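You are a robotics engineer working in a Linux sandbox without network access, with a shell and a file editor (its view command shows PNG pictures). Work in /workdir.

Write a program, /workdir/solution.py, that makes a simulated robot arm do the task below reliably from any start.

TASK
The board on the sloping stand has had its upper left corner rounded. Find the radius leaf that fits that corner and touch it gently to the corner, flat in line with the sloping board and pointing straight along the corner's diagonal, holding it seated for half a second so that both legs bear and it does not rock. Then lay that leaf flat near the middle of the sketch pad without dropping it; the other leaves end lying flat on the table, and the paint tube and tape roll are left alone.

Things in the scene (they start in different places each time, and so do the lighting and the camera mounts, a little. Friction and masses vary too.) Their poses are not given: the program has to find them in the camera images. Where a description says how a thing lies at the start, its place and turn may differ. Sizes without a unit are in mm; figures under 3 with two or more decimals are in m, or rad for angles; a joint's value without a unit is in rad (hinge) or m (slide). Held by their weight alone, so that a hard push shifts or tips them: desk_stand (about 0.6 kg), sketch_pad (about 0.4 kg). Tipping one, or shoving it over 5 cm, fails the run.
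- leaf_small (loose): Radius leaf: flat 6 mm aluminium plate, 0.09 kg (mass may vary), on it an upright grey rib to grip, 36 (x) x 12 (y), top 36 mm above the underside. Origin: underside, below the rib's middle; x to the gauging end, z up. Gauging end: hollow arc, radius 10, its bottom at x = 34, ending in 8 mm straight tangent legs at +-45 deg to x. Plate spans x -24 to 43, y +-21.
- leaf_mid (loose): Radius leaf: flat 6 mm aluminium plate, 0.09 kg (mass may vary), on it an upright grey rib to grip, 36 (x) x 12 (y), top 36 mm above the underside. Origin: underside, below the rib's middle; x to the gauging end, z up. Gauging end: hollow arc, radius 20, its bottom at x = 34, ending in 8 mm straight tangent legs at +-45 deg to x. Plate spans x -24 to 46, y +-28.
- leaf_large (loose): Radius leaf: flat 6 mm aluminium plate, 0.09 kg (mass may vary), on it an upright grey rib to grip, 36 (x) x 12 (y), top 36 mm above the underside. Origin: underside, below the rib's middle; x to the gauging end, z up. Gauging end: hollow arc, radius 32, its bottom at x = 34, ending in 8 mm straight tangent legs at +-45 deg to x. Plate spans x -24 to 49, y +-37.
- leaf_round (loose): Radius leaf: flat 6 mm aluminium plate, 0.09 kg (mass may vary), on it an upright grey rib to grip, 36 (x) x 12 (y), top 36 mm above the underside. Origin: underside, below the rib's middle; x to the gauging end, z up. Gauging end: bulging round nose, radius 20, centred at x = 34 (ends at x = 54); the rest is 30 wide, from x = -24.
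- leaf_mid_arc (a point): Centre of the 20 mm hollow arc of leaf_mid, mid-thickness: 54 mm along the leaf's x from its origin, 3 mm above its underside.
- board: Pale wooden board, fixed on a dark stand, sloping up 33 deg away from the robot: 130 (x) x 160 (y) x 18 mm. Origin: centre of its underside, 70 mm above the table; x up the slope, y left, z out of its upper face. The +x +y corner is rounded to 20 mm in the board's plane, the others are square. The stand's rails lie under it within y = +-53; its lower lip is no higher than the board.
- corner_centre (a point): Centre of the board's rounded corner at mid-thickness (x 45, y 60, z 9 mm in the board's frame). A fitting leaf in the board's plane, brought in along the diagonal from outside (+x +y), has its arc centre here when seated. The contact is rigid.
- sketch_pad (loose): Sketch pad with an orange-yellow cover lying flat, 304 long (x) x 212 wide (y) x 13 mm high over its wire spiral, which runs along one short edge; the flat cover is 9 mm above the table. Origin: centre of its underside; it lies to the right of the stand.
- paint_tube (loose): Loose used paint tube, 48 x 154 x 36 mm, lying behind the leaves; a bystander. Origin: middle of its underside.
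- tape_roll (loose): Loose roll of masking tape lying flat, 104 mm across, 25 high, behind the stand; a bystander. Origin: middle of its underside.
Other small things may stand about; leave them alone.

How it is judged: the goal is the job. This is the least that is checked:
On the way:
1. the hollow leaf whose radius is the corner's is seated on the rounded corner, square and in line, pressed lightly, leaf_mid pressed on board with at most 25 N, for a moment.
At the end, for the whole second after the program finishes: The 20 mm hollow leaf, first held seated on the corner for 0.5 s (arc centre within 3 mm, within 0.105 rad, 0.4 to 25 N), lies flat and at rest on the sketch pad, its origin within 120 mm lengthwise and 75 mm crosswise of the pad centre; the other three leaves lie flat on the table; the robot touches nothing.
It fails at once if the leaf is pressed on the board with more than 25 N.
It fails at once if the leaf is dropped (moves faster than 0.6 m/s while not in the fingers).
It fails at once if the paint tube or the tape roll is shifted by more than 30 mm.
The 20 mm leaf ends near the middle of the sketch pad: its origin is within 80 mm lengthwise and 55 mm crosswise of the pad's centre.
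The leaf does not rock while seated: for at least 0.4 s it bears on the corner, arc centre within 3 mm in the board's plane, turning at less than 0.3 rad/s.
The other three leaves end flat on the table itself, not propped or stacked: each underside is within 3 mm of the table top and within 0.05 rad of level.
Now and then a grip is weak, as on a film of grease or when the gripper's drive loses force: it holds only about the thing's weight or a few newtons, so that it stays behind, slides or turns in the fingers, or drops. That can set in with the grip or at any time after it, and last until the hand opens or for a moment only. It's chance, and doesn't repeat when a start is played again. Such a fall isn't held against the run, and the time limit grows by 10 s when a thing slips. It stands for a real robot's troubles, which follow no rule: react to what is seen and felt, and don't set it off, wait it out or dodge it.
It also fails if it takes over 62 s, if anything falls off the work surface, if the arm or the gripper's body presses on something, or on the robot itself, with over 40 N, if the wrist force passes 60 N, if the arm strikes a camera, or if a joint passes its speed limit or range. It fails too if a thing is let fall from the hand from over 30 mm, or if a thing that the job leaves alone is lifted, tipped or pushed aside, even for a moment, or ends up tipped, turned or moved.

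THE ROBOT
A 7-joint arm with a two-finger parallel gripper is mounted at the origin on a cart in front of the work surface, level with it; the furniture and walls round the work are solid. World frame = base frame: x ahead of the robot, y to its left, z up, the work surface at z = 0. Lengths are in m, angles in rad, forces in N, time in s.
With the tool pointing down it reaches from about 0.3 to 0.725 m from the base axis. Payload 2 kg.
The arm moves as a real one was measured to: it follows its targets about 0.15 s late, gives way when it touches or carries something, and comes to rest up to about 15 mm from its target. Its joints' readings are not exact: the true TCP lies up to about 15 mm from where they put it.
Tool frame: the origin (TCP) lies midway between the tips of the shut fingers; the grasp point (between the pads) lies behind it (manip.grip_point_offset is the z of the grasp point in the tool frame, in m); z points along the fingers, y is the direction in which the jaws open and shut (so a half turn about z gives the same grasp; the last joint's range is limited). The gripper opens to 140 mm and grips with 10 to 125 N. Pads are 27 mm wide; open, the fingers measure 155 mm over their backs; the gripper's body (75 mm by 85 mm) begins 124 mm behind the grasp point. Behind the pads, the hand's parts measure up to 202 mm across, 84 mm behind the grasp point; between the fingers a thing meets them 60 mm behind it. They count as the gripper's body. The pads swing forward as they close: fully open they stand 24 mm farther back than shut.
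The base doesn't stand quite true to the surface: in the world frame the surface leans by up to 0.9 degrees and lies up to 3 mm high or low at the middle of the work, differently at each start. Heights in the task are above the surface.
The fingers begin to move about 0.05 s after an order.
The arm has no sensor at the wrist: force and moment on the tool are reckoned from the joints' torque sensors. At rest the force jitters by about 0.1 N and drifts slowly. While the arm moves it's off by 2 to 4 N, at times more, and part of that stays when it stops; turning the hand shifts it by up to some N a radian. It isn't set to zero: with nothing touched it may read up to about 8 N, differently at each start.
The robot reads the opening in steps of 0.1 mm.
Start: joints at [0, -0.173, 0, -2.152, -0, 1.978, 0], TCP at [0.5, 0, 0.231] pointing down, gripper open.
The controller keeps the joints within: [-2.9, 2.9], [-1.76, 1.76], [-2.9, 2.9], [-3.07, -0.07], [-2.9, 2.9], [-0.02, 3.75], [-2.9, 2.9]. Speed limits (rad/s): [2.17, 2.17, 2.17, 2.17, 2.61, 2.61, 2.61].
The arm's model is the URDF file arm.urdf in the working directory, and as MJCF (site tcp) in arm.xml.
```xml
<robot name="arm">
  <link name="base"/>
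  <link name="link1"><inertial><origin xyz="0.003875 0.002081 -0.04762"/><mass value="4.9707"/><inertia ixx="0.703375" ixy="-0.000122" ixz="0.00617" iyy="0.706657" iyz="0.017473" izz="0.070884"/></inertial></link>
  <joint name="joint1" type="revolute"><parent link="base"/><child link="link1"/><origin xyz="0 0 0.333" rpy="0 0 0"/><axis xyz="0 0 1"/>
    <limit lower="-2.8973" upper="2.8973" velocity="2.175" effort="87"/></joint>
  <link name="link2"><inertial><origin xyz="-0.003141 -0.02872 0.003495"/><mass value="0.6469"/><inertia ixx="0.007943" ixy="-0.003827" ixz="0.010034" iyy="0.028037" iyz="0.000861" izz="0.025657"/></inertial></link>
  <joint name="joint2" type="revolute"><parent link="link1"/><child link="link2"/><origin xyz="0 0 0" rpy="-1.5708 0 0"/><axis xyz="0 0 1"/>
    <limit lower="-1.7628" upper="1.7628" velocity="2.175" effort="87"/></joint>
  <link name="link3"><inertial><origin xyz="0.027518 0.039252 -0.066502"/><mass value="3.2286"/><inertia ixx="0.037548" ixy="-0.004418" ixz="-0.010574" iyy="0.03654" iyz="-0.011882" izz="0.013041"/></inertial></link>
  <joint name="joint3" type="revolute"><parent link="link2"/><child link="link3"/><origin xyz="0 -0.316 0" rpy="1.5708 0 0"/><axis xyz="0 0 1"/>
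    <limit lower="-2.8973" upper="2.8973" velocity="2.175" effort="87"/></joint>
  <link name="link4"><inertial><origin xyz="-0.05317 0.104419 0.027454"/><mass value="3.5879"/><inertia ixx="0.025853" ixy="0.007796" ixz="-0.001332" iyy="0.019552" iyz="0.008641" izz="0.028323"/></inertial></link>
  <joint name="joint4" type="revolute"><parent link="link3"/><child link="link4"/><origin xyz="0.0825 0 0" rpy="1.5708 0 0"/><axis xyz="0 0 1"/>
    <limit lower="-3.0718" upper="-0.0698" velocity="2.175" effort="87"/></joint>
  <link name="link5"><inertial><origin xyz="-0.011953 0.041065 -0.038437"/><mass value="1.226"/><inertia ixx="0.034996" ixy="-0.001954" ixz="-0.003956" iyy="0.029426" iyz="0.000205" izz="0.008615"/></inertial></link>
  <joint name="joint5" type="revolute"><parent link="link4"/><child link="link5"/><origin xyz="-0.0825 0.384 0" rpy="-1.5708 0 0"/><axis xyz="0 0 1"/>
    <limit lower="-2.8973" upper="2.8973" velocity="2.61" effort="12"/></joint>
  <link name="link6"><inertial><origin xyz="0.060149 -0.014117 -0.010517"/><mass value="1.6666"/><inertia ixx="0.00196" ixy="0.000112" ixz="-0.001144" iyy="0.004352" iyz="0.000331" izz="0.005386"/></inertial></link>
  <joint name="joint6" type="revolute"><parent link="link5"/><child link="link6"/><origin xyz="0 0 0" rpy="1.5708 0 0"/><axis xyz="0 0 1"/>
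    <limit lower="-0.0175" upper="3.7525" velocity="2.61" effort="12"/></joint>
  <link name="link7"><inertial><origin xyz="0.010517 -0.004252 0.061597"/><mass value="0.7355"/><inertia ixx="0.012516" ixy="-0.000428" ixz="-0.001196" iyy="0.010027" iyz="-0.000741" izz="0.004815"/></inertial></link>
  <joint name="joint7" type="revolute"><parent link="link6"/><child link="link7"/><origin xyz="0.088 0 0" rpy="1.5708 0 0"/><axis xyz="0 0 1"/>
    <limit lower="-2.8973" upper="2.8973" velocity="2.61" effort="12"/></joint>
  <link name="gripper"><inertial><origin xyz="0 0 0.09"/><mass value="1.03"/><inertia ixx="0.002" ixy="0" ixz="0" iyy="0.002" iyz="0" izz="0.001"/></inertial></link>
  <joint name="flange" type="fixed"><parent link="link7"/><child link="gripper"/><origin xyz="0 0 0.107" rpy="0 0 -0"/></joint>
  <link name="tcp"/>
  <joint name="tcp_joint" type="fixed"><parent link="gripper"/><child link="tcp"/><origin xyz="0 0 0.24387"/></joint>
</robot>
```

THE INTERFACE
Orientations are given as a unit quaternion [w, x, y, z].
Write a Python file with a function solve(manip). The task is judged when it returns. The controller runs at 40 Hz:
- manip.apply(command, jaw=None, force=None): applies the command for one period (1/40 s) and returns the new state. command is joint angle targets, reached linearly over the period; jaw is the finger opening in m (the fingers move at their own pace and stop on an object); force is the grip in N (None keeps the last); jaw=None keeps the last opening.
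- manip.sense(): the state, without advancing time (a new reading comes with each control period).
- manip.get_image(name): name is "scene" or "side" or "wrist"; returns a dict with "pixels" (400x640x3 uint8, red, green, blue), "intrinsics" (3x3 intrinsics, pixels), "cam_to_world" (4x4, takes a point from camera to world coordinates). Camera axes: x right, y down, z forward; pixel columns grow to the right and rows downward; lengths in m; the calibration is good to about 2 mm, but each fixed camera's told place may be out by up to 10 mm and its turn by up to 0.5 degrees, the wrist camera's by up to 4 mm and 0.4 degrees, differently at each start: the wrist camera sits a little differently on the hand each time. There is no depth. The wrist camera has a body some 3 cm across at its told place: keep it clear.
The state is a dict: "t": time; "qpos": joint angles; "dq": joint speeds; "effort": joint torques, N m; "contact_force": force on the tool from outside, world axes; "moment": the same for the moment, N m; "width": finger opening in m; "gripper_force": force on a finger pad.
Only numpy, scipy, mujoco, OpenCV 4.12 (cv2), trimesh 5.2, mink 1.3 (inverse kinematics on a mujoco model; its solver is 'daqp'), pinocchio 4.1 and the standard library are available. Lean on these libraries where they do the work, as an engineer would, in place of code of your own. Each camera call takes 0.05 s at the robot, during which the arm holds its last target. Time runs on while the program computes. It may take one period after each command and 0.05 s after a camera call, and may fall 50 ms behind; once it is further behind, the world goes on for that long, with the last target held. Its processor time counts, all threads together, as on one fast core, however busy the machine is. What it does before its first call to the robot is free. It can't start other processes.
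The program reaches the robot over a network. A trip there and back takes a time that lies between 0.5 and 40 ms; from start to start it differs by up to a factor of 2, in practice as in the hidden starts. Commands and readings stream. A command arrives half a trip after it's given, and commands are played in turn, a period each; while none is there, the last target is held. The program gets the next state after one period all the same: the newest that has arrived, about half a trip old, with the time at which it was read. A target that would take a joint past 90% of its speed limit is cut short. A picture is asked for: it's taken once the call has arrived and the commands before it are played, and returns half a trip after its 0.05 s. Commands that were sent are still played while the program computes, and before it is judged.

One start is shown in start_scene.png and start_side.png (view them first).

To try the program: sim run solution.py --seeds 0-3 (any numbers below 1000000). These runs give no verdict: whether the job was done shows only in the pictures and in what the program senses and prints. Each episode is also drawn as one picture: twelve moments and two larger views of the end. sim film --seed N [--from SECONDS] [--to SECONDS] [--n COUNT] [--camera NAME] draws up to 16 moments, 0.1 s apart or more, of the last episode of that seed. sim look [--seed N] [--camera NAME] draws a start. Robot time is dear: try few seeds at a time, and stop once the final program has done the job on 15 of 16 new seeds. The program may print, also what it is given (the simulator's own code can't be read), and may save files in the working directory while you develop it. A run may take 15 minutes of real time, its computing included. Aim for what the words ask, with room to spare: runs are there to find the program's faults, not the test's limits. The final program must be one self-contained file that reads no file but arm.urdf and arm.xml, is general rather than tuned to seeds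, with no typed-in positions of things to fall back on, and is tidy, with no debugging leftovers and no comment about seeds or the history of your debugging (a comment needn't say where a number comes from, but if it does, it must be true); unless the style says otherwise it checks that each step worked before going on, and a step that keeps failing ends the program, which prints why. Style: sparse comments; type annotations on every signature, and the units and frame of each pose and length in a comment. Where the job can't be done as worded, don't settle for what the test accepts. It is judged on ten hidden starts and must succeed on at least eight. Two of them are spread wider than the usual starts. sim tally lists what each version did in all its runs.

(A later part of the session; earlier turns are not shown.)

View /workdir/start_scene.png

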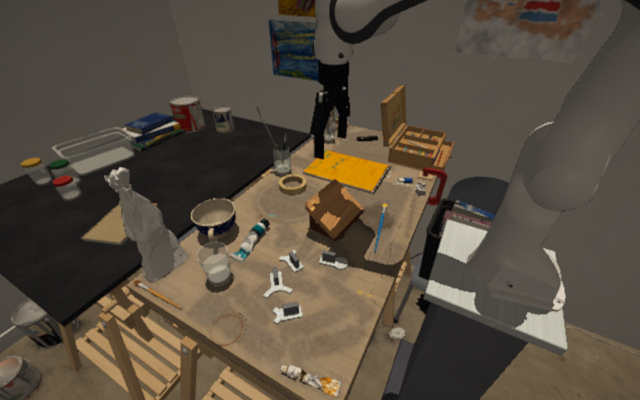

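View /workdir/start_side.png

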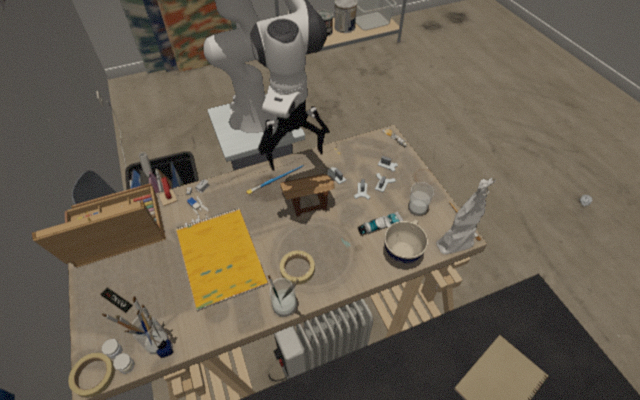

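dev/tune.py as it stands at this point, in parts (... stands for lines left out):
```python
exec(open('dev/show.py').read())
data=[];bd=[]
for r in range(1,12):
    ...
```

```bash
cd /workdir; python - <<'E'
exec(open('dev/show.py').read())
for r in range(18,24):
    log,ims,fits=load(r)
    C=[f[5] for f in fits if f[1]==len(BOARD.points)][-1]
    if 25.2<log[-1][1]['t']<26 and C[0,3]<.55:
        n=C[:3,2]; tr=[(s['t'],arm.forward(s['qpos'])[:3,3]@n*1000,s['contact_force']@n) for c,s in log if 21.5<s['t']<25.05]
        z=np.array(tr); print(r); print(np.c_[z[3::3,0],z[3::3,1]-z[-1,1]-4.25,np.diff(z[::3,1])[:len(z[3::3])],z[3::3,2]].round(2))
E
sim film --seed 20 --from 22.5 --to 25.5 --n 6 --camera wrist
```

```text
22
[[21.6   7.83  0.04 -2.66]
 [21.68  7.82 -0.01 -2.26]
 [21.75  7.77 -0.06 -2.44]
 [21.82  7.79  0.02 -1.88]
 [21.9   7.77 -0.02 -1.44]
 [21.98  7.63 -0.15 -2.29]
 [22.05  7.34 -0.28 -1.17]
 [22.12  6.92 -0.42 -1.13]
 [22.2   6.42 -0.5  -0.86]
 [22.28  5.88 -0.54 -1.74]
 [22.35  5.34 -0.54 -2.99]
 [22.42  4.82 -0.52 -2.13]
 [22.5   4.36 -0.46 -2.5 ]
 [22.58  3.97 -0.39 -2.1 ]
 [22.65  3.64 -0.33 -2.  ]
 [22.72  3.38 -0.27 -2.3 ]
 [22.8   3.12 -0.26 -2.7 ]
 [22.88  2.92 -0.2  -3.38]
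 [22.95  2.68 -0.24 -2.55]
 [23.02  2.41 -0.27 -2.6 ]
 [23.1   2.12 -0.29 -3.38]
 [23.18  1.83 -0.29 -2.95]
 [23.25  1.6  -0.23 -1.63]
 [23.32  1.53 -0.07 -1.48]
 [23.4   1.43 -0.1  -1.53]
 [23.48  1.33 -0.1  -1.5 ]
 [23.55  1.16 -0.17 -0.84]
 [23.62  0.96 -0.2  -0.44]
 [23.7   0.72 -0.24 -1.29]
 [23.78  0.48 -0.24 -1.46]
 [23.85  0.24 -0.24 -0.65]
 [23.92 -0.02 -0.26 -0.38]
 [24.   -0.23 -0.22  0.33]
 [24.08 -0.47 -0.24  0.91]
 [24.15 -0.71 -0.24  0.93]
 [24.22 -0.96 -0.25  0.75]
 [24.3  -1.19 -0.24  1.44]
 [24.38 -1.43 -0.24  2.3 ]
 [24.45 -1.74 -0.31  2.89]
 [24.52 -2.03 -0.29  3.43]
 [24.6  -2.33 -0.29  4.28]
 [24.68 -2.67 -0.34  3.87]
 [24.75 -3.02 -0.35  4.58]
 [24.82 -3.36 -0.34  5.69]
 [24.9  -3.67 -0.32  5.23]
 [24.98 -4.02 -0.35  4.27]]
picture: /workdir/pics/part_2_20.png
```

```bash
cd /workdir; python - <<'E'
exec(open('dev/ed.py').read())
sub(("(12, 6, 3, 2) if reach else (5, 2))","(12, 6, 3, 2) if reach else (9, 4, 2))"),("PRESS_FORCE = 0.8","PRESS_FORCE = 0.65"))
exec(open('dev/show.py').read())
D=[]
for r in range(3,24):
    log,ims,fits=load(r)
    for k,(i,n,g,sp,a,P,sh) in enumerate(fits):
        if n==len(BOARD.points) and len(a[0])==2:
            v=mkview(ims,i); v.cover(transform(fits[k-1][5],LEAF.points),6)
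            f=fit(v,BOARD,g,sp,(9,4,2)); f0=fit(v,BOARD,g,sp,(5,2)); D.append(np.r_[abs(between(f0.pose,f.pose)[:3])*1000,f0.share-f.share])
print(len(D),np.max(D,0))
E
cp solution.py dev/solution_dev.py
python - <<'E'
s=open('/workdir/solution.py').read()
s=''.join(l for l in s.splitlines(True) if '#DEV' not in l and l.strip() not in ('st = \\','dbg: Any=None'))
s=s.replace(", (pixels,found,misfit(state),state[6]*.3))",")").replace("Any, Callable, Iterator","Any, Iterator")
open('/workdir/solution.py','w').write(s)
E
cat -n solution.py | sed -n 1,420p
```

```bash
cd /workdir; cat -n solution.py | sed -n '421,$p'; awk 'length>115{print FILENAME":"FNR": "length}' solution.py
```

```text
67 [0.027 0.026 0.057 0.013]
     1	"""Gauge the board's rounded corner with the fitting radius leaf, then lay the leaf on the pad.
     2	
     3	Units are m, rad, N and s unless a comment says mm or px. A pose is a 4x4 matrix that takes
     4	points from a thing's own frame to the world (base) frame, unless its comment names another.
     5	"""
     6	from __future__ import annotations
     7	
     8	from collections import deque
     9	from dataclasses import dataclass
    10	from typing import Any, Iterator
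    11	
    12	import cv2
    13	import mink
    14	import mujoco
    15	import numpy as np
    16	from scipy.interpolate import CubicSpline
    17	from scipy.optimize import least_squares
    18	from scipy.spatial.transform import Rotation
    19	from scipy.special import ndtr
    20	
    21	cv2.setNumThreads(1)
    22	Array = np.ndarray
    23	DT = 0.025
    24	
    25	
    26	class Failure(Exception):
    27	    """A step that cannot be completed."""
    28	
    29	
    30	class Slip(Exception):
    31	    """The leaf has moved in the fingers or left them."""
    32	
    33	
    34	# ---------------------------------------------------------------- poses
    35	
    36	def pose(position: Any = (0, 0, 0), rotvec: Any = (0, 0, 0)) -> Array:
    37	    matrix = np.eye(4)
    38	    matrix[:3, :3] = Rotation.from_rotvec(rotvec).as_matrix()
    39	    matrix[:3, 3] = position
    40	    return matrix
    41	
    42	
    43	def transform(matrix: Array, points: Array) -> Array:
    44	    return points @ matrix[:3, :3].T + matrix[:3, 3]
    45	
    46	
    47	def between(start: Array, end: Array) -> Array:
    48	    """Translation (m) and rotation vector (rad) from start to end, in start's frame."""
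    49	    step = np.linalg.inv(start) @ end
    50	    return np.r_[step[:3, 3], Rotation.from_matrix(step[:3, :3]).as_rotvec()]
    51	
    52	
    53	def heading(matrix: Array) -> float:
    54	    return float(np.arctan2(matrix[1, 0], matrix[0, 0]))
    55	
    56	
    57	def raised(matrix: Array, height: float) -> Array:
    58	    """The same pose with its origin at a world height (m)."""
    59	    return pose((0, 0, height - matrix[2, 3])) @ matrix
    60	
    61	
    62	def pointing_down(position: Any, yaw: float = 0.0) -> Array:
    63	    return pose(position, (0, 0, yaw)) @ pose(rotvec=(np.pi, 0, 0))
    64	
    65	
    66	def ease(count: int) -> Array:
    67	    share = np.arange(1, count + 1) / count
    68	    return share ** 3 * (10 - 15 * share + 6 * share ** 2)
    69	
    70	
    71	# ---------------------------------------------------------------- arm
    72	
    73	# Impedance and friction of the arm, fitted to its logged motion. Per joint in N m/rad, N m s/rad
    74	# and N m; at the flange in N/m and N m/rad, and in N s/m and N m s/rad.
    75	JOINT_STIFFNESS = np.array([36.0, 26, 45, 22, 27, 22, 10])
    76	JOINT_DAMPING = np.array([4.7, 5.8, 4.7, 5.2, 2.4, 1.6, 1.0])
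    77	JOINT_FRICTION = np.array([0.73, 0.77, 0.69, 0.84, 0.64, 0.83, 0.46])
    78	JOINT_BIAS = np.array([0.0, -0.94, 0, 1.07, 0, 0.1, 0])
    79	FLANGE_STIFFNESS = np.repeat([680.0, 12.5], 3)
    80	FLANGE_DAMPING = np.repeat([36.0, 1.7], 3)
    81	DELAY_PERIODS = 3
    82	JOINT_SPEED = np.array([1.0, 1.0, 1.0, 1.0, 1.3, 1.3, 1.7])  # rad/s
    83	JOINT_MARGIN = 0.06  # rad
    84	MAX_ROLL = 2.8  # rad, of the last joint
    85	GRIP_FORCE = 60  # N
    86	WEAK_GRIP = 20  # N
    87	
    88	
    89	def wrist_roll(tool: Array, near: float = 0.0) -> float:
    90	    """Last joint's angle (rad) for a downward tool pose, within half a turn of near."""
    91	    return (np.arctan2(tool[1, 3], tool[0, 3]) - heading(tool) - near + np.pi) % (2 * np.pi) - np.pi + near
    92	
    93	
    94	def limit_roll(target: Array, near: float = 0.0) -> Array:
    95	    """A downward tool pose, turned about the vertical into the last joint's range."""
    96	    roll = wrist_roll(target, near)
    97	    return target @ pose(rotvec=(0, 0, np.clip(roll, -MAX_ROLL, MAX_ROLL) - roll))
    98	
    99	
   100	class Arm:
   101	    """Tracks a joint reference, offsetting the targets to cancel the arm's friction and lag."""
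   102	
   103	    def __init__(self, manip: Any) -> None:
   104	        self.model = mujoco.MjModel.from_xml_path("arm.xml")
   105	        self.config = mink.Configuration(self.model)
   106	        self.tool_task = mink.FrameTask("tcp", "site", position_cost=1.0, orientation_cost=0.5)
   107	        self.posture_task = mink.PostureTask(self.model, cost=2e-3)
   108	        self.limits = [mink.ConfigurationLimit(self.model, min_distance_from_limits=JOINT_MARGIN)]
   109	        self.manip = manip
   110	        self.state = manip.sense()
   111	        self.home = np.array(self.state["qpos"])
   112	        self.reference = self.home.copy()
   113	        self.history = deque([self.home] * (DELAY_PERIODS + 1), maxlen=DELAY_PERIODS + 1)
   114	        self.speed = np.zeros(7)
   115	        self.trim = JOINT_BIAS.copy()  # N m, integral action
   116	        self.command = self.home.copy()
   117	        self.jaw: float | None = None  # m
   118	        self.grip_width: float | None = None  # m, while the leaf is held
   119	        self.needs_firm_grip = False
   120	        self.mount: Array | None = None  # wrist camera in the tool frame
   121	
   122	    def forward(self, q: Array) -> Array:
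   123	        self.config.update(q)
   124	        return self.config.get_transform_frame_to_world("tcp", "site").as_matrix()
   125	
   126	    def tool(self) -> Array:
   127	        return self.forward(self.state["qpos"])
   128	
   129	    def jacobian(self, q: Array, point: Array | None = None) -> Array:
   130	        """World-axes Jacobian of a point on the hand (m, world frame; default: the flange)."""
   131	        self.config.update(q)
   132	        hand = self.model.body("gripper").id
   133	        jacobian = np.zeros((6, 7))
   134	        point = self.config.data.xpos[hand] if point is None else point
   135	        mujoco.mj_jac(self.model, self.config.data, jacobian[:3], jacobian[3:], point, hand)
   136	        return jacobian
   137	
   138	    def inverse(self, target: Array, seed: Array, steps: int = 3) -> Array:
   139	        self.config.update(seed)
   140	        self.tool_task.set_target(mink.SE3.from_matrix(target))
   141	        self.posture_task.set_target(seed)
   142	        for _ in range(steps):
   143	            velocity = mink.solve_ik(self.config, [self.tool_task, self.posture_task], 1.0, "daqp",
   144	                                     damping=1e-5, limits=self.limits)
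   145	            largest = np.abs(velocity).max()
   146	            self.config.integrate_inplace(velocity * min(1.0, 0.3 / max(largest, 1e-9)), 1.0)
   147	            if largest < 1e-4:
   148	                break
   149	        return self.config.q.copy()
   150	
   151	    def send(self, command: Array) -> None:
   152	        self.command = np.clip(command, *self.model.jnt_range.T)
   153	        self.state = self.manip.apply(self.command, jaw=self.jaw, force=GRIP_FORCE)
   154	        if self.grip_width is None:
   155	            return
   156	        change = self.state["width"] - self.grip_width
   157	        if change < -0.004:
   158	            self.grip_width = None
   159	            raise Slip("the leaf has left the fingers")
   160	        if self.needs_firm_grip and (self.state["gripper_force"] < WEAK_GRIP or abs(change) > 0.00035):
   161	            raise Slip("the grip has given way")
   162	
   163	    def stiffness(self, jacobian: Array) -> Array:
   164	        return np.diag(JOINT_STIFFNESS) + jacobian.T * FLANGE_STIFFNESS @ jacobian
   165	
   166	    def track(self, q: Array) -> None:
   167	        speed = (q - self.reference) / DT
   168	        error = self.history[0] - self.state["qpos"]
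   169	        jacobian = self.jacobian(q)
   170	        stiffness = self.stiffness(jacobian)
   171	        damping = np.diag(JOINT_DAMPING) + jacobian.T * FLANGE_DAMPING @ jacobian
   172	        if np.abs(speed).max() < 0.25:
   173	            self.trim += 2.5 * DT * stiffness @ np.clip(error, -0.01, 0.01)
   174	            self.trim = np.clip(self.trim, JOINT_BIAS - 1.5, JOINT_BIAS + 1.5)
   175	        friction = 0.85 * JOINT_FRICTION * np.tanh(speed / 0.004 + error / 0.001)
   176	        inertia = np.zeros(7)
   177	        mujoco.mj_makeM(self.model, self.config.data)
   178	        mujoco.mj_mulM(self.model, self.config.data, inertia, np.clip((speed - self.speed) / DT, -6, 6))
   179	        self.reference, self.speed = q, speed
   180	        self.history.append(q)
   181	        self.send(q + np.linalg.solve(stiffness, self.trim + friction + damping @ speed + inertia))
   182	
   183	    def hold(self, seconds: float) -> None:
   184	        for _ in range(round(seconds / DT)):
   185	            self.track(self.reference)
   186	
   187	    def rest(self, seconds: float) -> Array:
   188	        """Keeps the last command; returns the mean force on the tool (N, world axes)."""
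   189	        forces = []
   190	        for _ in range(round(seconds / DT)):
   191	            self.send(self.command)
   192	            forces.append(self.state["contact_force"])
   193	        return np.mean(forces, axis=0)
   194	
   195	    def settle(self, tolerance: float = 0.002, patience: float = 0.8) -> None:
   196	        """Waits up to patience (s) for the tool to stand within tolerance (m) of its reference."""
   197	        goal = self.forward(self.reference)
   198	        self.hold(0.15)
   199	        for _ in range(round(patience / DT)):
   200	            if np.linalg.norm(between(goal, self.tool())[:3]) < tolerance and np.abs(self.state["dq"]).max() < 0.02:
   201	                return
   202	            self.track(self.reference)
   203	
   204	    def forget_error(self) -> None:
   205	        """Restarts the reference from where the arm is."""
   206	        self.reference, self.speed = np.array(self.state["qpos"]), np.zeros(7)
   207	        self.history.extend([self.reference] * len(self.history))
   208	
   209	    def halt(self) -> None:
   210	        """Brakes the reference to a stop."""
   211	        while np.abs(self.speed).max() > 0.02:
   212	            self.track(self.reference + 0.75 * self.speed * DT)
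   213	
   214	    def joints_for(self, target: Array) -> Array:
   215	        """Joint angles for a tool pose, near the home posture."""
   216	        roll = np.clip(wrist_roll(target), -MAX_ROLL, MAX_ROLL)
   217	        q = self.inverse(target, np.r_[np.arctan2(target[1, 3], target[0, 3]), self.home[1:6], roll], 60)
   218	        if np.abs(between(target, self.forward(q)) * [1, 1, 1, 0.1, 0.1, 0.1]).max() > 0.008:
   219	            raise Failure(f"cannot reach {target[:3, 3].round(3)}")
   220	        return q
   221	
   222	    def plan(self, target: Array) -> tuple[CubicSpline, float]:
   223	        """Joint path that takes the TCP straight to a distant pose, and the time (s) it needs."""
   224	        start, end = self.reference, self.joints_for(target)
   225	        first, last = self.forward(start)[:3, 3], self.forward(end)[:3, 3]
   226	        shares, knots = np.linspace(0, 1, 9), []
   227	        for share in shares:
   228	            q = start + share * (end - start)
   229	            waypoint = self.forward(q)
   230	            waypoint[:3, 3] = first + share * (last - first)
   231	            knots.append(self.inverse(waypoint, q, 8))
   232	        path = CubicSpline(shares, knots)
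   233	        turning = 1.6 * np.max(np.abs(path(shares[1:-1], 1)) / JOINT_SPEED)
   234	        return path, max(turning, 0.4 + np.linalg.norm(last - first) / 0.35)
   235	
   236	    def swing(self, target: Array) -> None:
   237	        path, seconds = self.plan(target)
   238	        for q in path(ease(round(seconds / DT))):
   239	            self.track(q)
   240	
   241	    def has_room(self, target: Array) -> bool:
   242	        """Whether a tool pose can be reached without folding the elbow right up."""
   243	        try:
   244	            return bool(self.joints_for(target)[3] > self.model.jnt_range[3, 0] + 0.12)
   245	        except Failure:
   246	            return False
   247	
   248	    def slide(self, target: Array, speed: float = 0.15) -> None:
   249	        """Moves the tool straight to a pose at about this speed (m/s); backs off if it is blocked."""
   250	        start = self.forward(self.reference)
   251	        step = between(start, target)
   252	        seconds = 0.3 + max(np.linalg.norm(step[:3]) / speed, np.linalg.norm(step[3:]) / 0.8)
   253	        free_force = self.state["contact_force"]
   254	        path = [self.reference]
   255	        for share in ease(round(seconds / DT)):
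   256	            path.append(self.inverse(start @ pose(share * step[:3], share * step[3:]), self.reference))
   257	            self.track(path[-1])
   258	            if np.linalg.norm(self.state["contact_force"] - free_force) > 14:
   259	                for q in reversed(path):
   260	                    self.track(q)
   261	                raise Failure("the hand ran into something")
   262	
   263	    def touch(self, direction: Array, speed: float, earliest: float, farthest: float) -> bool:
   264	        """Creeps along a world direction at speed (m/s); True if the tool stalls on something.
   265	
   266	        Before the earliest travel (m) only a clear blockage counts; it gives up at the farthest (m).
   267	        """
   268	        start, origin = self.forward(self.reference), self.tool()[:3, 3]
   269	        trims = deque([self.trim.copy()], maxlen=10)
   270	        travels = deque([0.0], maxlen=7)
   271	        count, stalled = 0, False
   272	        while not stalled and travels[-1] < farthest:
   273	            count += 1
   274	            self.track(self.inverse(pose(direction * speed * DT * count) @ start, self.reference))
   275	            trims.append(self.trim.copy())
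   276	            travels.append(direction @ (self.tool()[:3, 3] - origin))
   277	            lag = speed * DT * (count - DELAY_PERIODS) - travels[-1]
   278	            slowed = count > 16 and travels[-1] - travels[0] < 0.25 * speed * DT * (len(travels) - 1)
   279	            stalled = (slowed and travels[-1] > earliest) or lag > 0.002 + 0.2 * speed
   280	        self.trim = trims[0]
   281	        self.forget_error()
   282	        return stalled
   283	
   284	    def push_offset(self, force: Array, point: Array) -> Array:
   285	        """Change of command (rad) that adds a force (N, world axes) at a point (m, world frame)."""
   286	        q = self.state["qpos"]
   287	        return np.linalg.solve(self.stiffness(self.jacobian(q)), self.jacobian(q, point)[:3].T @ force)
   288	
   289	    def look(self) -> View:
   290	        view = View(self.manip.get_image("wrist"))
   291	        self.state = self.manip.sense()
   292	        if self.mount is None:
   293	            self.mount = np.linalg.inv(self.tool()) @ view.camera
   294	        view.tool = view.camera @ np.linalg.inv(self.mount)
   295	        view.cover_fingers(view.tool, self.state["width"])
   296	        return view
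   297	
   298	
   299	# ---------------------------------------------------------------- shapes
   300	
   301	@dataclass
   302	class Outline:
   303	    """Samples along the rim of a flat top face, in the thing's own frame."""
   304	    points: Array    # m
   305	    normals: Array   # unit, outwards
   306	    thickness: float  # m, of the side face below the rim
   307	    metal: bool
   308	
   309	    def part(self, keep: Array) -> Outline:
   310	        return Outline(self.points[keep], self.normals[keep], self.thickness, self.metal)
   311	
   312	
   313	def line(start: Any, end: Any, spacing: float) -> Array:
   314	    """Rows of x, y (mm) and right-hand normal along a segment, short of its ends."""
   315	    start, end = np.array(start, float), np.array(end, float)
   316	    length = np.linalg.norm(end - start)
   317	    along = (end - start) / length
   318	    stations = np.linspace(1.6, length - 1.6, max(2, round(length / spacing)))
   319	    return np.c_[start + stations[:, None] * along, np.tile([along[1], -along[0]], (len(stations), 1))]
   320	
   321	
   322	def arc(centre: Any, radius: float, start: float, end: float, spacing: float) -> Array:
   323	    """Rows of x, y (mm) and right-hand normal along an arc between two angles (rad)."""
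   324	    angles = np.linspace(start, end, max(2, round(abs(end - start) * radius / spacing)))
   325	    radial = np.c_[np.cos(angles), np.sin(angles)]
   326	    return np.c_[centre + radius * radial, np.sign(end - start) * radial]
   327	
   328	
   329	def make_outline(rows: Array, top: float, thickness: float, metal: bool) -> Outline:
   330	    """From rows of x, y and normal, with x, y, the rim's height and the thickness in mm."""
   331	    points = np.c_[rows[:, :2], np.full(len(rows), top)] / 1000
   332	    return Outline(points, np.c_[rows[:, 2:], np.zeros(len(rows))], thickness / 1000, metal)
   333	
   334	
   335	def leaf_outline(radius: float) -> Outline:
   336	    """A hollow leaf of this radius (mm): a 12 mm band on a 30 mm handle, in the leaf's frame."""
   337	    centre, outer = np.array([34 + radius, 0.0]), radius + 12
   338	    out, along = np.array([-1, -1]) / np.sqrt(2), np.array([1, -1]) / np.sqrt(2)
   339	    neck = np.arcsin(15 / outer)
   340	    flank, tip = centre + outer * out, centre + radius * out + 8 * along
   341	    half = np.vstack([
   342	        line((-24, 0), (-24, -15), 2.5),
   343	        line((-24, -15), (centre[0] - outer * np.cos(neck), -15), 2.5),
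   344	        arc(centre, outer, np.pi + neck + 1.6 / outer, 1.25 * np.pi, 1.2),
   345	        line(flank - along, flank + 8 * along, 1.2),
   346	        line(flank + 8 * along, tip, 1.2),
   347	        line(tip, tip - 9 * along, 1.2),
   348	        arc(centre, radius, 1.25 * np.pi, np.pi + 0.6 / radius, 1.2)])
   349	    return make_outline(np.vstack([half, half * [1, -1, 1, -1]]), 6, 6, True)
   350	
   351	
   352	# The corner frame has the board's axes and its origin at the rounded corner's centre, mid-thickness.
   353	CORNER_RADIUS = 20  # mm
   354	BOARD_SLOPE = np.radians(33)
   355	CORNER_IN_BOARD = np.array([0.045, 0.060, 0.009])  # m, board frame
   356	BOARD_HEIGHT = 0.070  # m, of the board's origin above the table
   357	BOARD = make_outline(np.vstack([
   358	    line((-110, -140), (20, -140), 3), line((20, -140), (20, 0), 3),
   359	    arc((0, 0), CORNER_RADIUS, 0, np.pi / 2, 2),
   360	    line((0, 20), (-110, 20), 3), line((-110, 20), (-110, -140), 3)]), 9, 18, False)  # corner frame
   361	LEAVES = {radius: leaf_outline(radius) for radius in (10, 20, 32)}
   362	LEAF = LEAVES[CORNER_RADIUS]
   363	LEAF_FRONT = LEAF.part(LEAF.points[:, 0] > 0.026)  # what the camera sees of a held leaf
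   364	LEAF_SEATED = LEAF_FRONT.part(((np.array([0.054, 0, 0]) - LEAF_FRONT.points) * LEAF_FRONT.normals).sum(1) < 0)
   365	PAD_SIZE = np.array([0.304, 0.212])  # m
   366	PAD_TOP = 0.009  # m above the table
   367	
   368	
   369	# ---------------------------------------------------------------- vision
   370	
   371	BLUR = 0.52  # px, of an edge
   372	
   373	
   374	class View:
   375	    """A picture with its camera pose and a mask of what the hand covers."""
   376	
   377	    def __init__(self, image: dict[str, Array]) -> None:
   378	        self.rgb = np.asarray(image["pixels"], np.float32)
   379	        self.linear = (self.rgb / 255) ** 2.2
   380	        self.intrinsics = np.asarray(image["intrinsics"])
   381	        self.camera = np.asarray(image["cam_to_world"])
   382	        logs = np.log(cv2.GaussianBlur(self.rgb, (0, 0), 0.6) + 4)
   383	        # Red over blue ignores shadows: low on metal, middling on the table, high on the board.
   384	        self.warmth = logs[..., 0] - logs[..., 2]
   385	        self.light = logs[..., 2]
   386	        self.free = np.zeros(self.warmth.shape, np.float32)
   387	        self.free[4:-4, 4:-4] = 1
   388	        sparse = self.warmth[::6, ::6]
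   389	        self.table = float(np.median(sparse[(sparse < 0.8) & (self.rgb[::6, ::6, 0] > 50)]))  # the table's warmth
   390	        self.tool = np.eye(4)
   391	
   392	    def project(self, points: Array) -> Array:
   393	        rays = transform(np.linalg.inv(self.camera), points) @ self.intrinsics.T
   394	        return rays[..., :2] / np.maximum(rays[..., 2:], 1e-3)
   395	
   396	    def on_level(self, pixels: Array, height: float) -> Array:
   397	        """World points (m) seen at these pixels on the level plane at a world height (m)."""
   398	        rays = np.c_[pixels, np.ones(len(pixels))] @ np.linalg.inv(self.intrinsics).T @ self.camera[:3, :3].T
   399	        return self.camera[:3, 3] + rays * (height - self.camera[2, 3]) / rays[:, 2:]
   400	
   401	    def cover(self, points: Array, margin: int) -> None:
   402	        """Masks the hull of world points (m), grown by a margin (px)."""
   403	        hull = cv2.convexHull(self.project(points).round().astype(np.int32))
   404	        cv2.fillConvexPoly(self.free, hull, 0)
   405	        cv2.polylines(self.free, [hull], True, 0, 2 * margin)
   406	
   407	    def cover_fingers(self, tool: Array, width: float) -> None:
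   408	        gap, back = width / 2, -0.024 * (width / 0.14) ** 2
   409	        for side in (-1, 1):
   410	            for section in ([(gap, 0), (gap + 0.007, 0), (gap, -0.07), (gap + 0.022, -0.07)],
   411	                            [(gap, -0.06), (gap + 0.04, -0.06), (0.005, -0.15), (gap / 2 + 0.075, -0.11)]):
   412	                corners = [(x, side * y, z + back) for y, z in section for x in (-0.016, 0.016)]
   413	                self.cover(transform(tool, np.array(corners)), 6)
   414	
   415	
   416	def sample(image: Array, pixels: Array) -> Array:
   417	    """Bilinear samples at a 2-D grid of pixel positions; zero outside the picture."""
   418	    return cv2.remap(image, pixels.astype(np.float32), None, cv2.INTER_LINEAR)
   419	
   420
```

```text
   421	def rim_score(view: View, shape: Outline, poses: Array, shifts: Array, margin: float) -> Array:
   422	    """Mean contrast (-1 to 1) across the rim, +-margin (m), for each pose and world shift (m)."""
   423	    scores = []
   424	    for placed in poses:
   425	        inner, outer = (view.project(transform(placed, shape.points + step * shape.normals) + shifts[:, None])
   426	                        for step in (-margin, margin))
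   427	        inside, outside = sample(view.warmth, inner), sample(view.warmth, outer)
   428	        darker = (sample(view.light, inner) - sample(view.light, outer)) / 0.8
   429	        if shape.metal:
   430	            contrast = np.maximum((outside - inside) / 0.12, darker - 0.5)
   431	        else:
   432	            wood = (inside > view.table - 0.05) & (inside < view.table + 0.55)
   433	            contrast = np.where(wood, np.abs(outside - inside) / 0.15, -0.5)
   434	        seen = sample(view.free, inner) * sample(view.free, outer)
   435	        scores.append((np.clip(contrast, -1, 1) * seen).mean(axis=1))
   436	    return np.array(scores)
   437	
   438	
   439	def search(view: View, shape: Outline, poses: Array, axes: Array, reach: float,
   440	           step: float) -> tuple[Array, float]:
   441	    """Best of the poses when shifted up to reach (m) along two world axes, and its score."""
   442	    offsets = np.arange(-reach, reach + step / 2, step)
   443	    shifts = np.stack(np.meshgrid(offsets, offsets), -1).reshape(-1, 2) @ axes
   444	    sparse = shape.part(np.arange(len(shape.points)) % max(1, len(shape.points) // 50) == 0)
   445	    scores = rim_score(view, sparse, poses, shifts, 1.3 * step)
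   446	    turn, shift = np.unravel_index(scores.argmax(), scores.shape)
   447	    return pose(shifts[shift]) @ poses[turn], float(scores.max())
   448	
   449	
   450	def search_near(view: View, shape: Outline, guess: Array, reach: float, step: float,
   451	                turn: float) -> tuple[Array, float]:
   452	    """Searches the guess's own plane, up to reach (m) and turn (rad)."""
   453	    poses = np.array([guess @ pose(rotvec=(0, 0, angle)) for angle in np.linspace(-turn, turn, 7)])
   454	    return search(view, shape, poses, guess[:3, :2].T, reach, step)
   455	
   456	
   457	def find_edges(view: View, shape: Outline, placed: Array, reach: float) -> tuple[Array, Array, Array]:
   458	    """For each rim sample: the edge's pixel, its normal in the picture and whether it was found."""
   459	    pixels = view.project(transform(placed, shape.points))
   460	    tangents = np.cross([0, 0, 1], shape.normals)
   461	    along = view.project(transform(placed, shape.points + 1e-3 * tangents)) - pixels
   462	    along /= np.linalg.norm(along, axis=1, keepdims=True)
   463	    normals = np.c_[-along[:, 1], along[:, 0]]
   464	    side = ((view.project(transform(placed, shape.points - [0, 0, shape.thickness])) - pixels) * normals).sum(1)
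   465	    side = np.maximum(side, 0)  # px, width of the side face where it shows
   466	
   467	    def profile(image: Array, centres: Array, steps: Array) -> Array:
   468	        grid = centres[:, None] + steps[:, None] * normals[:, None]
   469	        return sum(sample(image, grid + shift * along[:, None]) for shift in (-1, 0, 1)) / 3
   470	
   471	    steps = np.arange(-reach - 1, reach + 1.25, 0.5)
   472	    warmer, lighter = (p[:, 4:] - p[:, :-4] for p in (profile(i, pixels, steps) for i in (view.warmth, view.light)))
   473	    if shape.metal:
   474	        strength = np.maximum(warmer, 0) + 0.15 * np.maximum(-lighter, 0)
   475	    else:
   476	        lip = shape.normals[:, :1] < -0.9
   477	        strength = np.where(lip, -0.2 * lighter, np.abs(warmer))
   478	    best = (strength * np.exp(-0.5 * (steps[2:-2] / (1.5 * reach)) ** 2)).argmax(axis=1)
   479	    found = strength[np.arange(len(best)), best] > 0.04
   480	    pixels = pixels + (steps[2:-2][best] - np.minimum(side, 3) / 2)[:, None] * normals
   481	
   482	    # Sub-pixel: fit top face, side face and background as blurred steps of free colour.
   483	    steps, trials = np.arange(-3.5, 4.75, 0.5), np.arange(-1.8, 1.85, 0.1)
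   484	    colours = profile(view.linear, pixels, steps)
   485	    colours -= colours.mean(axis=1, keepdims=True)
   486	    offset = steps - trials[:, None]
   487	    first = np.broadcast_to(ndtr(offset / BLUR), (len(pixels), *offset.shape))
   488	    basis = np.stack([first, first - ndtr((offset - side[:, None, None]) / BLUR)], axis=2)
   489	    basis = basis - basis.mean(axis=3, keepdims=True)
   490	    moments = basis @ colours[:, None]
   491	    gram = basis @ basis.swapaxes(2, 3) + np.diag([1e-6, 0.002])
   492	    explained = (moments * np.linalg.solve(gram, moments)).sum(axis=(2, 3))
   493	    best = explained.argmax(axis=1)
   494	    found &= (best > 0) & (best < len(trials) - 1)
   495	    found &= explained.max(axis=1) > (0.9 if shape.metal else 0.78) * (colours ** 2).sum(axis=(1, 2))
   496	    pixels = pixels + trials[best][:, None] * normals
   497	    return pixels, normals, found & (sample(view.free, pixels[None])[0] > 0.99)
   498	
   499	
   500	@dataclass
   501	class Fit:
   502	    pose: Array
   503	    agrees: Array  # per rim sample: an edge lies where the pose puts it
   504	    share: float   # of the rim samples in sight that agree
   505	
   506	
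   507	def fit(view: View, shape: Outline, guess: Array, spread: Any, reaches: tuple[float, ...] = (5, 2.5, 2)) -> Fit:
   508	    """Fits the rim to the picture's edges, looking for them within each reach (px) in turn.
   509	
   510	    spread is the guess's uncertainty along (m) and about (rad) its own three axes.
   511	    """
   512	    scale = np.r_[spread, 0.3]
   513	    state = np.zeros(7)  # in units of scale: pose correction, then how far overexposed edges bloom (px)
   514	
   515	    def placed(x: Array) -> Array:
   516	        return guess @ pose(x[:3] * scale[:3], x[3:6] * scale[3:6])
   517	
   518	    def misfit(x: Array) -> Array:
   519	        return ((view.project(transform(placed(x), shape.points)) - pixels) * normals).sum(1) + glare * x[6] * scale[6]
   520	
   521	    def residuals(x: Array) -> Array:
   522	        errors = misfit(x)[found] / tolerance
   523	        return np.r_[np.sign(errors) * np.sqrt(np.log1p(errors ** 2)), x]
   524	
   525	    for reach in reaches:
   526	        pixels, normals, found = find_edges(view, shape, placed(state), reach)
   527	        inside = sample(view.rgb, (pixels - 2 * normals)[None])[0].max(axis=1)
   528	        glare = np.clip((inside - 180) / 75, 0, 1)
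   529	        tolerance = reach / 6
   530	        state = least_squares(residuals, state, method="lm", max_nfev=120, xtol=1e-4, ftol=1e-5).x
   531	    agrees = found & (np.abs(misfit(state)) < 0.8)
   532	    in_sight = sample(view.free, view.project(transform(placed(state), shape.points))[None])[0] > 0.99
   533	    return Fit(placed(state), agrees, agrees.sum() / max(in_sight.sum(), 0.3 * len(agrees)))
   534	
   535	
   536	def leaf_candidates(view: View, height: float) -> Iterator[Array]:
   537	    """Likely poses of a leaf lying flat at a world height (m), best first."""
   538	    cell, half = 0.0025, 23  # m; cells from a template's middle to its border
   539	    rows, columns = view.warmth.shape
   540	    corners = view.on_level(np.array([(0, 0), (columns, 0), (0, rows), (columns, rows)]), height + 0.006)
   541	    low, high = np.maximum(corners.min(axis=0), [0.2, -0.6, -1]), np.minimum(corners.max(axis=0), [0.8, 0.6, 1])
   542	    grid = np.stack(np.meshgrid(np.arange(low[0], high[0], cell), np.arange(low[1], high[1], cell)), -1)
   543	    pixels = view.project(np.dstack([grid, np.full(grid.shape[:2], low[2])]))
   544	    metal = np.clip((view.table - view.warmth) / 0.18, 0, 1) * view.free
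   545	    plan = sample(metal.astype(np.float32), pixels)
   546	    angles = np.linspace(0, 2 * np.pi, 48, endpoint=False)
   547	    scores = []
   548	    for angle in angles:
   549	        template = np.zeros((2 * half + 1, 2 * half + 1), np.float32)
   550	        for step, weight in ((-0.003, 1), (0.003, -1)):
   551	            spots = transform(pose(rotvec=(0, 0, angle)), LEAF.points + step * LEAF.normals)
   552	            spots = np.round(spots[:, :2] / cell).astype(int) + half
   553	            np.add.at(template, (spots[:, 1], spots[:, 0]), weight / len(spots))
   554	        scores.append(cv2.filter2D(plan, -1, template, borderType=cv2.BORDER_CONSTANT))
   555	    best, turn = np.max(scores, axis=0), np.argmax(scores, axis=0)
   556	    for _ in range(6):
   557	        _, score, _, (column, row) = cv2.minMaxLoc(best)
   558	        if score < 0.35:
   559	            return
   560	        yield pose((*grid[row, column], height), (0, 0, angles[turn[row, column]]))
   561	        cv2.circle(best, (column, row), 15, 0, -1)
   562	
   563	
   564	def identify_leaf(view: View, guess: Array) -> Fit | None:
   565	    """The leaf lying near the guess, if the fitting radius explains it better than the others."""
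   566	    fits = {}
   567	    for radius, shape in LEAVES.items():
   568	        rough, _ = search_near(view, shape, guess, 0.008, 0.002, 0.15)
   569	        fits[radius] = fit(view, shape, rough, [0.005, 0.005, 0.008, 0.015, 0.015, 0.1], (3, 2))
   570	    merit = {radius: fits[radius].agrees[shape.points[:, 0] > 0.027].mean() for radius, shape in LEAVES.items()}
   571	    mine = merit.pop(CORNER_RADIUS)
   572	    return fits[CORNER_RADIUS] if mine > 0.55 and mine > max(merit.values()) + 0.1 else None
   573	
   574	
   575	def find_leaf(view: View, height: float) -> Array | None:
   576	    for guess in leaf_candidates(view, height):
   577	        leaf = identify_leaf(view, guess)
   578	        if leaf is not None:
   579	            return leaf.pose
   580	    return None
   581	
   582	
   583	def find_corner(view: View) -> Array | None:
   584	    """Rough pose of the corner frame, from a picture taken well above the board."""
   585	    excess = view.warmth - view.table
   586	    wood = ((excess > 0.1) & (excess < 0.5) & (view.free > 0)).astype(np.uint8)
   587	    middle = cv2.minMaxLoc(cv2.blur(wood.astype(np.float32), (101, 101), borderType=cv2.BORDER_CONSTANT))[3]
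   588	    origin = view.on_level(np.array([middle]), BOARD_HEIGHT + 0.015)[0] - [0, 0, 0.015]
   589	    yaw = 0.0
   590	    for reach, step, turn in ((0.056, 0.007, 0.8), (0.0075, 0.0025, 0.1)):
   591	        poses = np.array([pose(origin, (0, 0, yaw + angle)) @ pose(rotvec=(0, -BOARD_SLOPE, 0)) @ pose(CORNER_IN_BOARD)
   592	                          for angle in np.linspace(-turn, turn, 17)])
   593	        corner, score = search(view, BOARD, poses, np.eye(3)[:2], reach, step)
   594	        origin, yaw = transform(corner, -CORNER_IN_BOARD), heading(corner)
   595	    return corner if score > 0.55 else None
   596	
   597	
   598	def find_pad(view: View) -> Array | None:
   599	    """World position (m) of the middle of the pad's cover."""
   600	    red, green, blue = np.moveaxis(view.rgb, 2, 0)
   601	    yellow = (view.warmth > view.table + 0.5) & (green > 0.6 * red) & (green > 1.5 * blue) & (red > 50)
   602	    yellow = cv2.morphologyEx(yellow.astype(np.uint8), cv2.MORPH_OPEN, np.ones((5, 5), np.uint8))
   603	    contours, _ = cv2.findContours(yellow, cv2.RETR_EXTERNAL, cv2.CHAIN_APPROX_SIMPLE)
   604	    for contour in sorted(contours, key=cv2.contourArea, reverse=True)[:3]:
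   605	        rim = view.on_level(contour[:, 0], PAD_TOP)
   606	        middle, size, _ = cv2.minAreaRect(rim[:, :2].astype(np.float32))
   607	        if np.abs(np.sort(size)[::-1] - PAD_SIZE).max() < 0.03:
   608	            return np.array([*middle, PAD_TOP])
   609	    return None
   610	
   611	
   612	# ---------------------------------------------------------------- task
   613	
   614	# Places to look from, tried in turn: TCP x and y (m, world frame), at SURVEY_HEIGHT.
   615	BOARD_SURVEY = ((0.55, -0.06), (0.63, -0.02), (0.47, 0.03), (0.57, -0.22))
   616	LEAF_SURVEY = ((0.44, 0.26), (0.55, 0.22), (0.36, 0.15), (0.45, -0.05), (0.63, 0.0), (0.52, -0.24))
   617	SURVEY_HEIGHT = 0.33  # m, of the TCP, world frame
   618	TRAVEL_HEIGHT = 0.18  # m, of the TCP, world frame: a held leaf clears the board
   619	LOOK_HEIGHT = 0.06  # m, of the hand above its grasp for the close look
   620	JAW_OPEN = 0.034  # m
   621	RIB_WIDTH = 0.012  # m
   622	TOOL_IN_LEAF = pose((0.002, 0, 0.013), (0, np.pi, 0))  # leaf frame; the camera overlooks the gauging end
   623	ARC_IN_LEAF = pose((0.054, 0, 0.003))  # leaf frame
   624	BAND_IN_LEAF = np.array([0.036, 0, 0.006])  # m, leaf frame: the middle of LEAF_FRONT
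   625	ARC_SEATED = pose(rotvec=(0, 0, -0.75 * np.pi))  # corner frame: x runs inwards along the diagonal
   626	STANDOFF = 0.011  # m, between leaf and corner before the touch
   627	PRESS_FORCE = 0.65  # N, added once the leaf has touched; the stand slides at a few N
   628	SEAT_SECONDS = 1.2
   629	MAX_SETBACKS = 6
   630	
   631	
   632	def levelled(leaf: Array) -> Array:
   633	    return pose(leaf[:3, 3], (0, 0, heading(leaf)))
   634	
   635	
   636	class Job:
   637	    def __init__(self, manip: Any) -> None:
   638	        self.arm = Arm(manip)
   639	        self.corner = np.eye(4)  # corner frame
   640	        self.pad = np.zeros(3)  # m, world frame: middle of the cover
   641	        self.source = np.eye(4)  # leaf where it was picked up
   642	        self.released: Array | None = None  # leaf, if it has just been let go below the hand
   643	        self.held = np.eye(4)  # leaf in the tool frame
   644	        self.sightings: list[Array] = []  # m, tool axes: camera to the leaf's band, during this grip
   645	        self.slipped = False
   646	        self.gauged = False
   647	
   648	    def say(self, message: str) -> None:
   649	        print(f"{self.arm.state['t']:5.1f} s  {message}")
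   650	
   651	    def survey(self, spots: Any) -> Iterator[View]:
   652	        self.arm.jaw = 0.14
   653	        for spot in spots:
   654	            self.arm.swing(pointing_down((*spot, SURVEY_HEIGHT)))
   655	            self.arm.settle(0.005, 0.3)
   656	            yield self.arm.look()
   657	
   658	    def locate_board_and_pad(self) -> None:
   659	        corner = pad = None
   660	        for view in self.survey(BOARD_SURVEY):
   661	            if corner is None:
   662	                corner = find_corner(view)
   663	            if pad is None:
   664	                pad = find_pad(view)
   665	            if pad is None:
   666	                pad = find_pad(View(self.arm.manip.get_image("side")))
   667	            if corner is not None and pad is not None:
   668	                self.corner, self.pad = corner, pad
   669	                self.say(f"corner at {corner[:3, 3].round(3)}, pad at {pad.round(3)}")
   670	                return
   671	        raise Failure("cannot find the " + ("board" if corner is None else "sketch pad"))
   672	
   673	    def see_leaf(self, guess: Array) -> Array | None:
   674	        """The leaf's pose from a picture taken just above it, if it lies flat near the guess."""
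   675	        self.arm.settle()
   676	        view = self.arm.look()
   677	        rough, _ = search_near(view, LEAF, levelled(guess), 0.027, 0.003, 0.18)
   678	        seen = fit(view, LEAF, rough, [0.005, 0.005, 0.015, 0.02, 0.02, 0.1])
   679	        return levelled(seen.pose) if seen.share > 0.55 else None
   680	
   681	    def locate_leaf(self) -> Array:
   682	        """Finds the fitting leaf and leaves the open hand just above it."""
   683	        arm = self.arm
   684	        guess, self.released = self.released, None
   685	        leaf = None if guess is None else self.see_leaf(guess)
   686	        if leaf is not None:
   687	            return leaf
   688	        spots = LEAF_SURVEY
   689	        if self.sightings:
   690	            spots = (np.clip(arm.tool()[:2, 3] - [0.02, 0], [0.35, -0.4], [0.63, 0.4]), *spots)
   691	        self.rise()
   692	        for view in self.survey(spots):
   693	            guess = find_leaf(view, PAD_TOP / 2)
   694	            if guess is None:
   695	                continue
   696	            self.say(f"{CORNER_RADIUS} mm leaf at {guess[:3, 3].round(3)}, heading {heading(guess):.2f}")
   697	            grasp = limit_roll(levelled(guess) @ TOOL_IN_LEAF)
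   698	            arm.jaw = JAW_OPEN
   699	            arm.swing(raised(grasp, TRAVEL_HEIGHT))
   700	            arm.slide(pose((0, 0, LOOK_HEIGHT)) @ grasp, 0.2)
   701	            leaf = self.see_leaf(guess)
   702	            if leaf is None:
   703	                raise Failure("lost sight of the leaf from close by")
   704	            return leaf
   705	        raise Failure(f"cannot find the {CORNER_RADIUS} mm leaf lying flat")
   706	
   707	    def pick(self, leaf: Array) -> None:
   708	        arm = self.arm
   709	        # Where the last joint cannot turn far enough, the jaws take the rib askew and turn the leaf.
   710	        grasp = limit_roll(leaf @ TOOL_IN_LEAF, arm.reference[6])
   711	        arm.jaw = JAW_OPEN + 0.027 * abs(between(leaf @ TOOL_IN_LEAF, grasp)[5])
   712	        leaf = grasp @ np.linalg.inv(TOOL_IN_LEAF)
   713	        self.source, self.slipped = leaf, False
   714	        arm.slide(pose((0, 0, 0.035)) @ grasp, 0.1)
   715	        arm.slide(grasp, 0.08)
   716	        arm.settle(0.001)
   717	        arm.jaw = 0.0
   718	        arm.rest(0.4)
   719	        # The jaws centre the leaf and square it up; only its pitch stays as it lay.
   720	        lying = np.linalg.inv(arm.tool()) @ leaf
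   721	        pitch = between(np.linalg.inv(TOOL_IN_LEAF), lying)[4]
   722	        view = arm.look()
   723	        expected = view.tool @ pose(lying[:3, 3] * [1, 0, 1], (0, np.pi + pitch, 0))
   724	        rough, _ = search_near(view, LEAF_FRONT, expected, 0.008, 0.001, 0.03)
   725	        seen = fit(view, LEAF_FRONT, rough, [0.003, 0.003, 0.003, 0.005, 0.005, 0.02], (3, 2))
   726	        firm = abs(arm.state["width"] - RIB_WIDTH) < 0.005 and arm.state["gripper_force"] > WEAK_GRIP
   727	        if not firm or seen.share < 0.5:
   728	            self.let_go(leaf)
   729	            raise Failure("the fingers did not close firmly on the rib")
   730	        self.held = np.linalg.inv(view.tool) @ seen.pose
   731	        self.sightings = [transform(self.held, BAND_IN_LEAF) - arm.mount[:3, 3]]
   732	        arm.grip_width, arm.needs_firm_grip = arm.state["width"], True
   733	        arm.slide(pose((0, 0, 0.025)) @ grasp, 0.1)
   734	        arm.settle(0.003, 0.2)
   735	        self.check_hold(arm.look(), LEAF_FRONT)
   736	
   737	    def check_hold(self, view: View, shape: Outline) -> None:
   738	        """Refines the leaf's pose in the hand; raises Slip unless it sits as it was gripped."""
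   739	        seen = fit(view, shape, view.tool @ self.held, [0.002, 0.002, 0.004, 0.002, 0.002, 0.02], (3, 2))
   740	        held = np.linalg.inv(view.tool) @ seen.pose
   741	        self.sightings.append(transform(held, BAND_IN_LEAF) - self.arm.mount[:3, 3])
   742	        first, last = self.sightings[0], self.sightings[-1]
   743	        # A picture fixes the line of sight much better than the distance along it.
   744	        across = last[:2] * first[2] / last[2] - first[:2]
   745	        if seen.share < 0.4 or np.any(np.abs(across) > [0.0007, 0.0012]) or last[2] - first[2] > 0.0025:
   746	            raise Slip("the leaf has moved in the fingers")
   747	        distance = np.median([sighting[2] for sighting in self.sightings])
   748	        self.held = pose(last * (distance / last[2] - 1)) @ held
   749	
   750	    def tool_at_corner(self, inwards: float, above: float) -> Array:
   751	        """Tool pose with the leaf this far (m) past its seat along the diagonal and above it."""
   752	        return self.corner @ ARC_SEATED @ pose((inwards, 0, above)) @ np.linalg.inv(self.held @ ARC_IN_LEAF)
   753	
   754	    def tool_over_board(self, inwards: float, above: float) -> Array:
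   755	        """As tool_at_corner, but with the hand more upright if the board is very near the base."""
   756	        tool = self.tool_at_corner(inwards, above)
   757	        pivot = pose((tool @ self.held @ ARC_IN_LEAF)[:3, 3])
   758	        leaning = [pivot @ pose(rotvec=(0, lean, 0)) @ np.linalg.inv(pivot) @ tool for lean in (0, 0.08, 0.16, 0.24)]
   759	        return next(filter(self.arm.has_room, leaning), leaning[-1])
   760	
   761	    def seat_error(self, tool: Array) -> Array:
   762	        """The leaf's arc centre from its seat: inwards, sideways, upwards (m) and its turn (rad)."""
   763	        return between(self.corner @ ARC_SEATED, tool @ self.held @ ARC_IN_LEAF)
   764	
   765	    def see_corner(self, spread: Any, reach: float = 0.0, leaf: Outline = LEAF_FRONT) -> View:
   766	        """Checks the grip and refits the corner, first searching within reach (m) if given."""
   767	        view = self.arm.look()
   768	        self.check_hold(view, leaf)
   769	        view.cover(transform(view.tool @ self.held, LEAF.points), 6)
   770	        guess = self.corner
   771	        if reach:
   772	            guess, _ = search_near(view, BOARD, guess, reach, 0.003, 0.09)
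   773	        seen = fit(view, BOARD, guess, spread, (12, 6, 3, 2) if reach else (9, 4, 2))
   774	        if seen.share < 0.5 or abs(np.arccos(seen.pose[2, 2]) - BOARD_SLOPE) > 0.08:
   775	            raise Failure("cannot make out the board's edges")
   776	        self.corner = seen.pose
   777	        return view
   778	
   779	    def rise(self) -> None:
   780	        """Backs off the corner if the leaf is at it, and climbs to travelling height."""
   781	        arm = self.arm
   782	        inwards, sideways, upwards = self.seat_error(arm.tool())[:3]
   783	        if self.sightings and inwards > -0.008 and abs(sideways) < 0.02 and abs(upwards) < 0.012:
   784	            arm.slide(self.tool_at_corner(-0.012, 0), 0.06)
   785	        now = arm.forward(arm.reference)
   786	        if now[2, 3] < TRAVEL_HEIGHT - 0.005:
   787	            arm.slide(raised(now, TRAVEL_HEIGHT), 0.2)
   788	
   789	    def seat(self) -> None:
   790	        arm = self.arm
   791	        in_plane = [0.002, 0.002, 0.00005, 0.0005, 0.0005, 0.02]
   792	        self.rise()
   793	        # Only from over the board are enough of its edges in sight to tell its depth and tilt.
   794	        arm.swing(self.tool_over_board(0.04, 0.06))
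   795	        arm.settle()
   796	        self.see_corner([0.01, 0.01, 0.015, 0.04, 0.04, 0.05], reach=0.033)
   797	        arm.slide(self.tool_over_board(0.035, 0.032), 0.1)
   798	        arm.settle()
   799	        self.see_corner([0.002, 0.002, 0.001, 0.003, 0.003, 0.02])
   800	        arm.slide(self.tool_at_corner(-STANDOFF - 0.004, 0.025), 0.12)
   801	        arm.slide(self.tool_at_corner(-STANDOFF, 0), 0.08)
   802	        arm.settle(0.001)
   803	        self.see_corner(in_plane)
   804	        arm.slide(self.tool_at_corner(-STANDOFF + 0.001, 0))
   805	
   806	        inwards = (self.corner @ ARC_SEATED)[:3, 0]
   807	        gap = -self.seat_error(arm.tool())[0]
   808	        arm.touch(inwards, 0.005, 0.003, gap + 0.0015)
   809	        touching = arm.rest(0.3)
   810	        start, push = arm.command, arm.push_offset(PRESS_FORCE * inwards, self.corner[:3, 3])
   811	        for share in ease(12):
   812	            arm.send(start + share * push)
   813	        arm.rest(0.2)
   814	        before = arm.tool()
   815	        felt = (touching - arm.rest(SEAT_SECONDS)) @ inwards
   816	        rocked = np.linalg.norm(between(before, arm.tool())[3:])
   817	        error = self.seat_error(self.see_corner(in_plane, leaf=LEAF_SEATED).tool)
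   818	        arm.forget_error()
   819	        offset, turn = np.linalg.norm(error[:3]), np.linalg.norm(error[3:])
   820	        if abs(error[0]) > 0.0008 or offset > 0.0018 or turn > 0.05 or rocked > 0.02:
   821	            raise Failure(f"the leaf is not seated: {offset * 1000:.1f} mm and {turn:.3f} rad out")
   822	        self.say(f"seated within {offset * 1000:.1f} mm and {turn:.3f} rad; the press added {felt:.1f} N")
   823	        self.gauged = True
   824	
   825	    def put_down(self) -> None:
   826	        """Lays the leaf on the pad; before the gauging, back where it lay if that is quicker."""
   827	        arm = self.arm
   828	        arm.needs_firm_grip = False
   829	        places = [pose(self.pad, (0, 0, heading(self.corner @ ARC_SEATED)))] + ([] if self.gauged else [self.source])
   830	        target = min((place @ np.linalg.inv(self.held) for place in places),
   831	                     key=lambda tool: arm.plan(raised(tool, TRAVEL_HEIGHT))[1])
   832	        if np.abs(between(target, arm.tool())[[0, 1, 5]] * [1, 1, 0.2]).max() > 0.02:
   833	            self.rise()
   834	            arm.swing(raised(target, TRAVEL_HEIGHT))
   835	        arm.slide(raised(target, min(target[2, 3] + 0.035, arm.tool()[2, 3])), 0.2)
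   836	        if not arm.touch(np.array([0, 0, -1.0]), 0.02, -0.01, 0.06):
   837	            raise Failure("found nothing to set the leaf on")
   838	        leaf = arm.tool() @ self.held
   839	        arm.slide(pose((0, 0, 0.0007)) @ arm.tool())
   840	        self.let_go(leaf)
   841	
   842	    def let_go(self, leaf: Array) -> None:
   843	        arm = self.arm
   844	        arm.grip_width, arm.needs_firm_grip, arm.jaw = None, False, JAW_OPEN
   845	        self.released = leaf
   846	        arm.rest(0.3)
   847	        arm.slide(pose((0, 0, LOOK_HEIGHT)) @ arm.forward(arm.reference), 0.12)
   848	
   849	    def advance(self) -> bool:
   850	        """Takes the next step from wherever the job stands; True once it is seen to be done."""
   851	        self.arm.halt()
   852	        if self.arm.grip_width is None:
   853	            leaf = self.locate_leaf()
   854	            if self.gauged and np.linalg.norm(leaf[:2, 3] - self.pad[:2]) < 0.035:
   855	                return True
   856	            self.pick(leaf)
   857	        elif self.gauged or self.slipped:
   858	            self.put_down()
   859	        else:
   860	            self.seat()
   861	        return False
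   862	
   863	    def run(self) -> None:
   864	        self.locate_board_and_pad()
   865	        setbacks = 0
   866	        while True:
   867	            try:
   868	                if self.advance():
   869	                    self.say("done: the leaf lies on the pad")
   870	                    return
   871	            except (Failure, Slip) as trouble:
   872	                self.say(str(trouble))
   873	                self.slipped |= isinstance(trouble, Slip)
   874	                if self.slipped:
   875	                    self.arm.needs_firm_grip = False
   876	                setbacks += 1
   877	                if setbacks == MAX_SETBACKS:
   878	                    raise Failure(f"{setbacks} setbacks, the last: {trouble}") from trouble
   879	
   880	
   881	def solve(manip: Any) -> None:
   882	    try:
   883	        Job(manip).run()
   884	    except Failure as reason:
   885	        print(f"stopped: {reason}")
solution.py:200: 116
solution.py:472: 116
solution.py:519: 119
solution.py:591: 119
solution.py:758: 117
solution.py:829: 117
```

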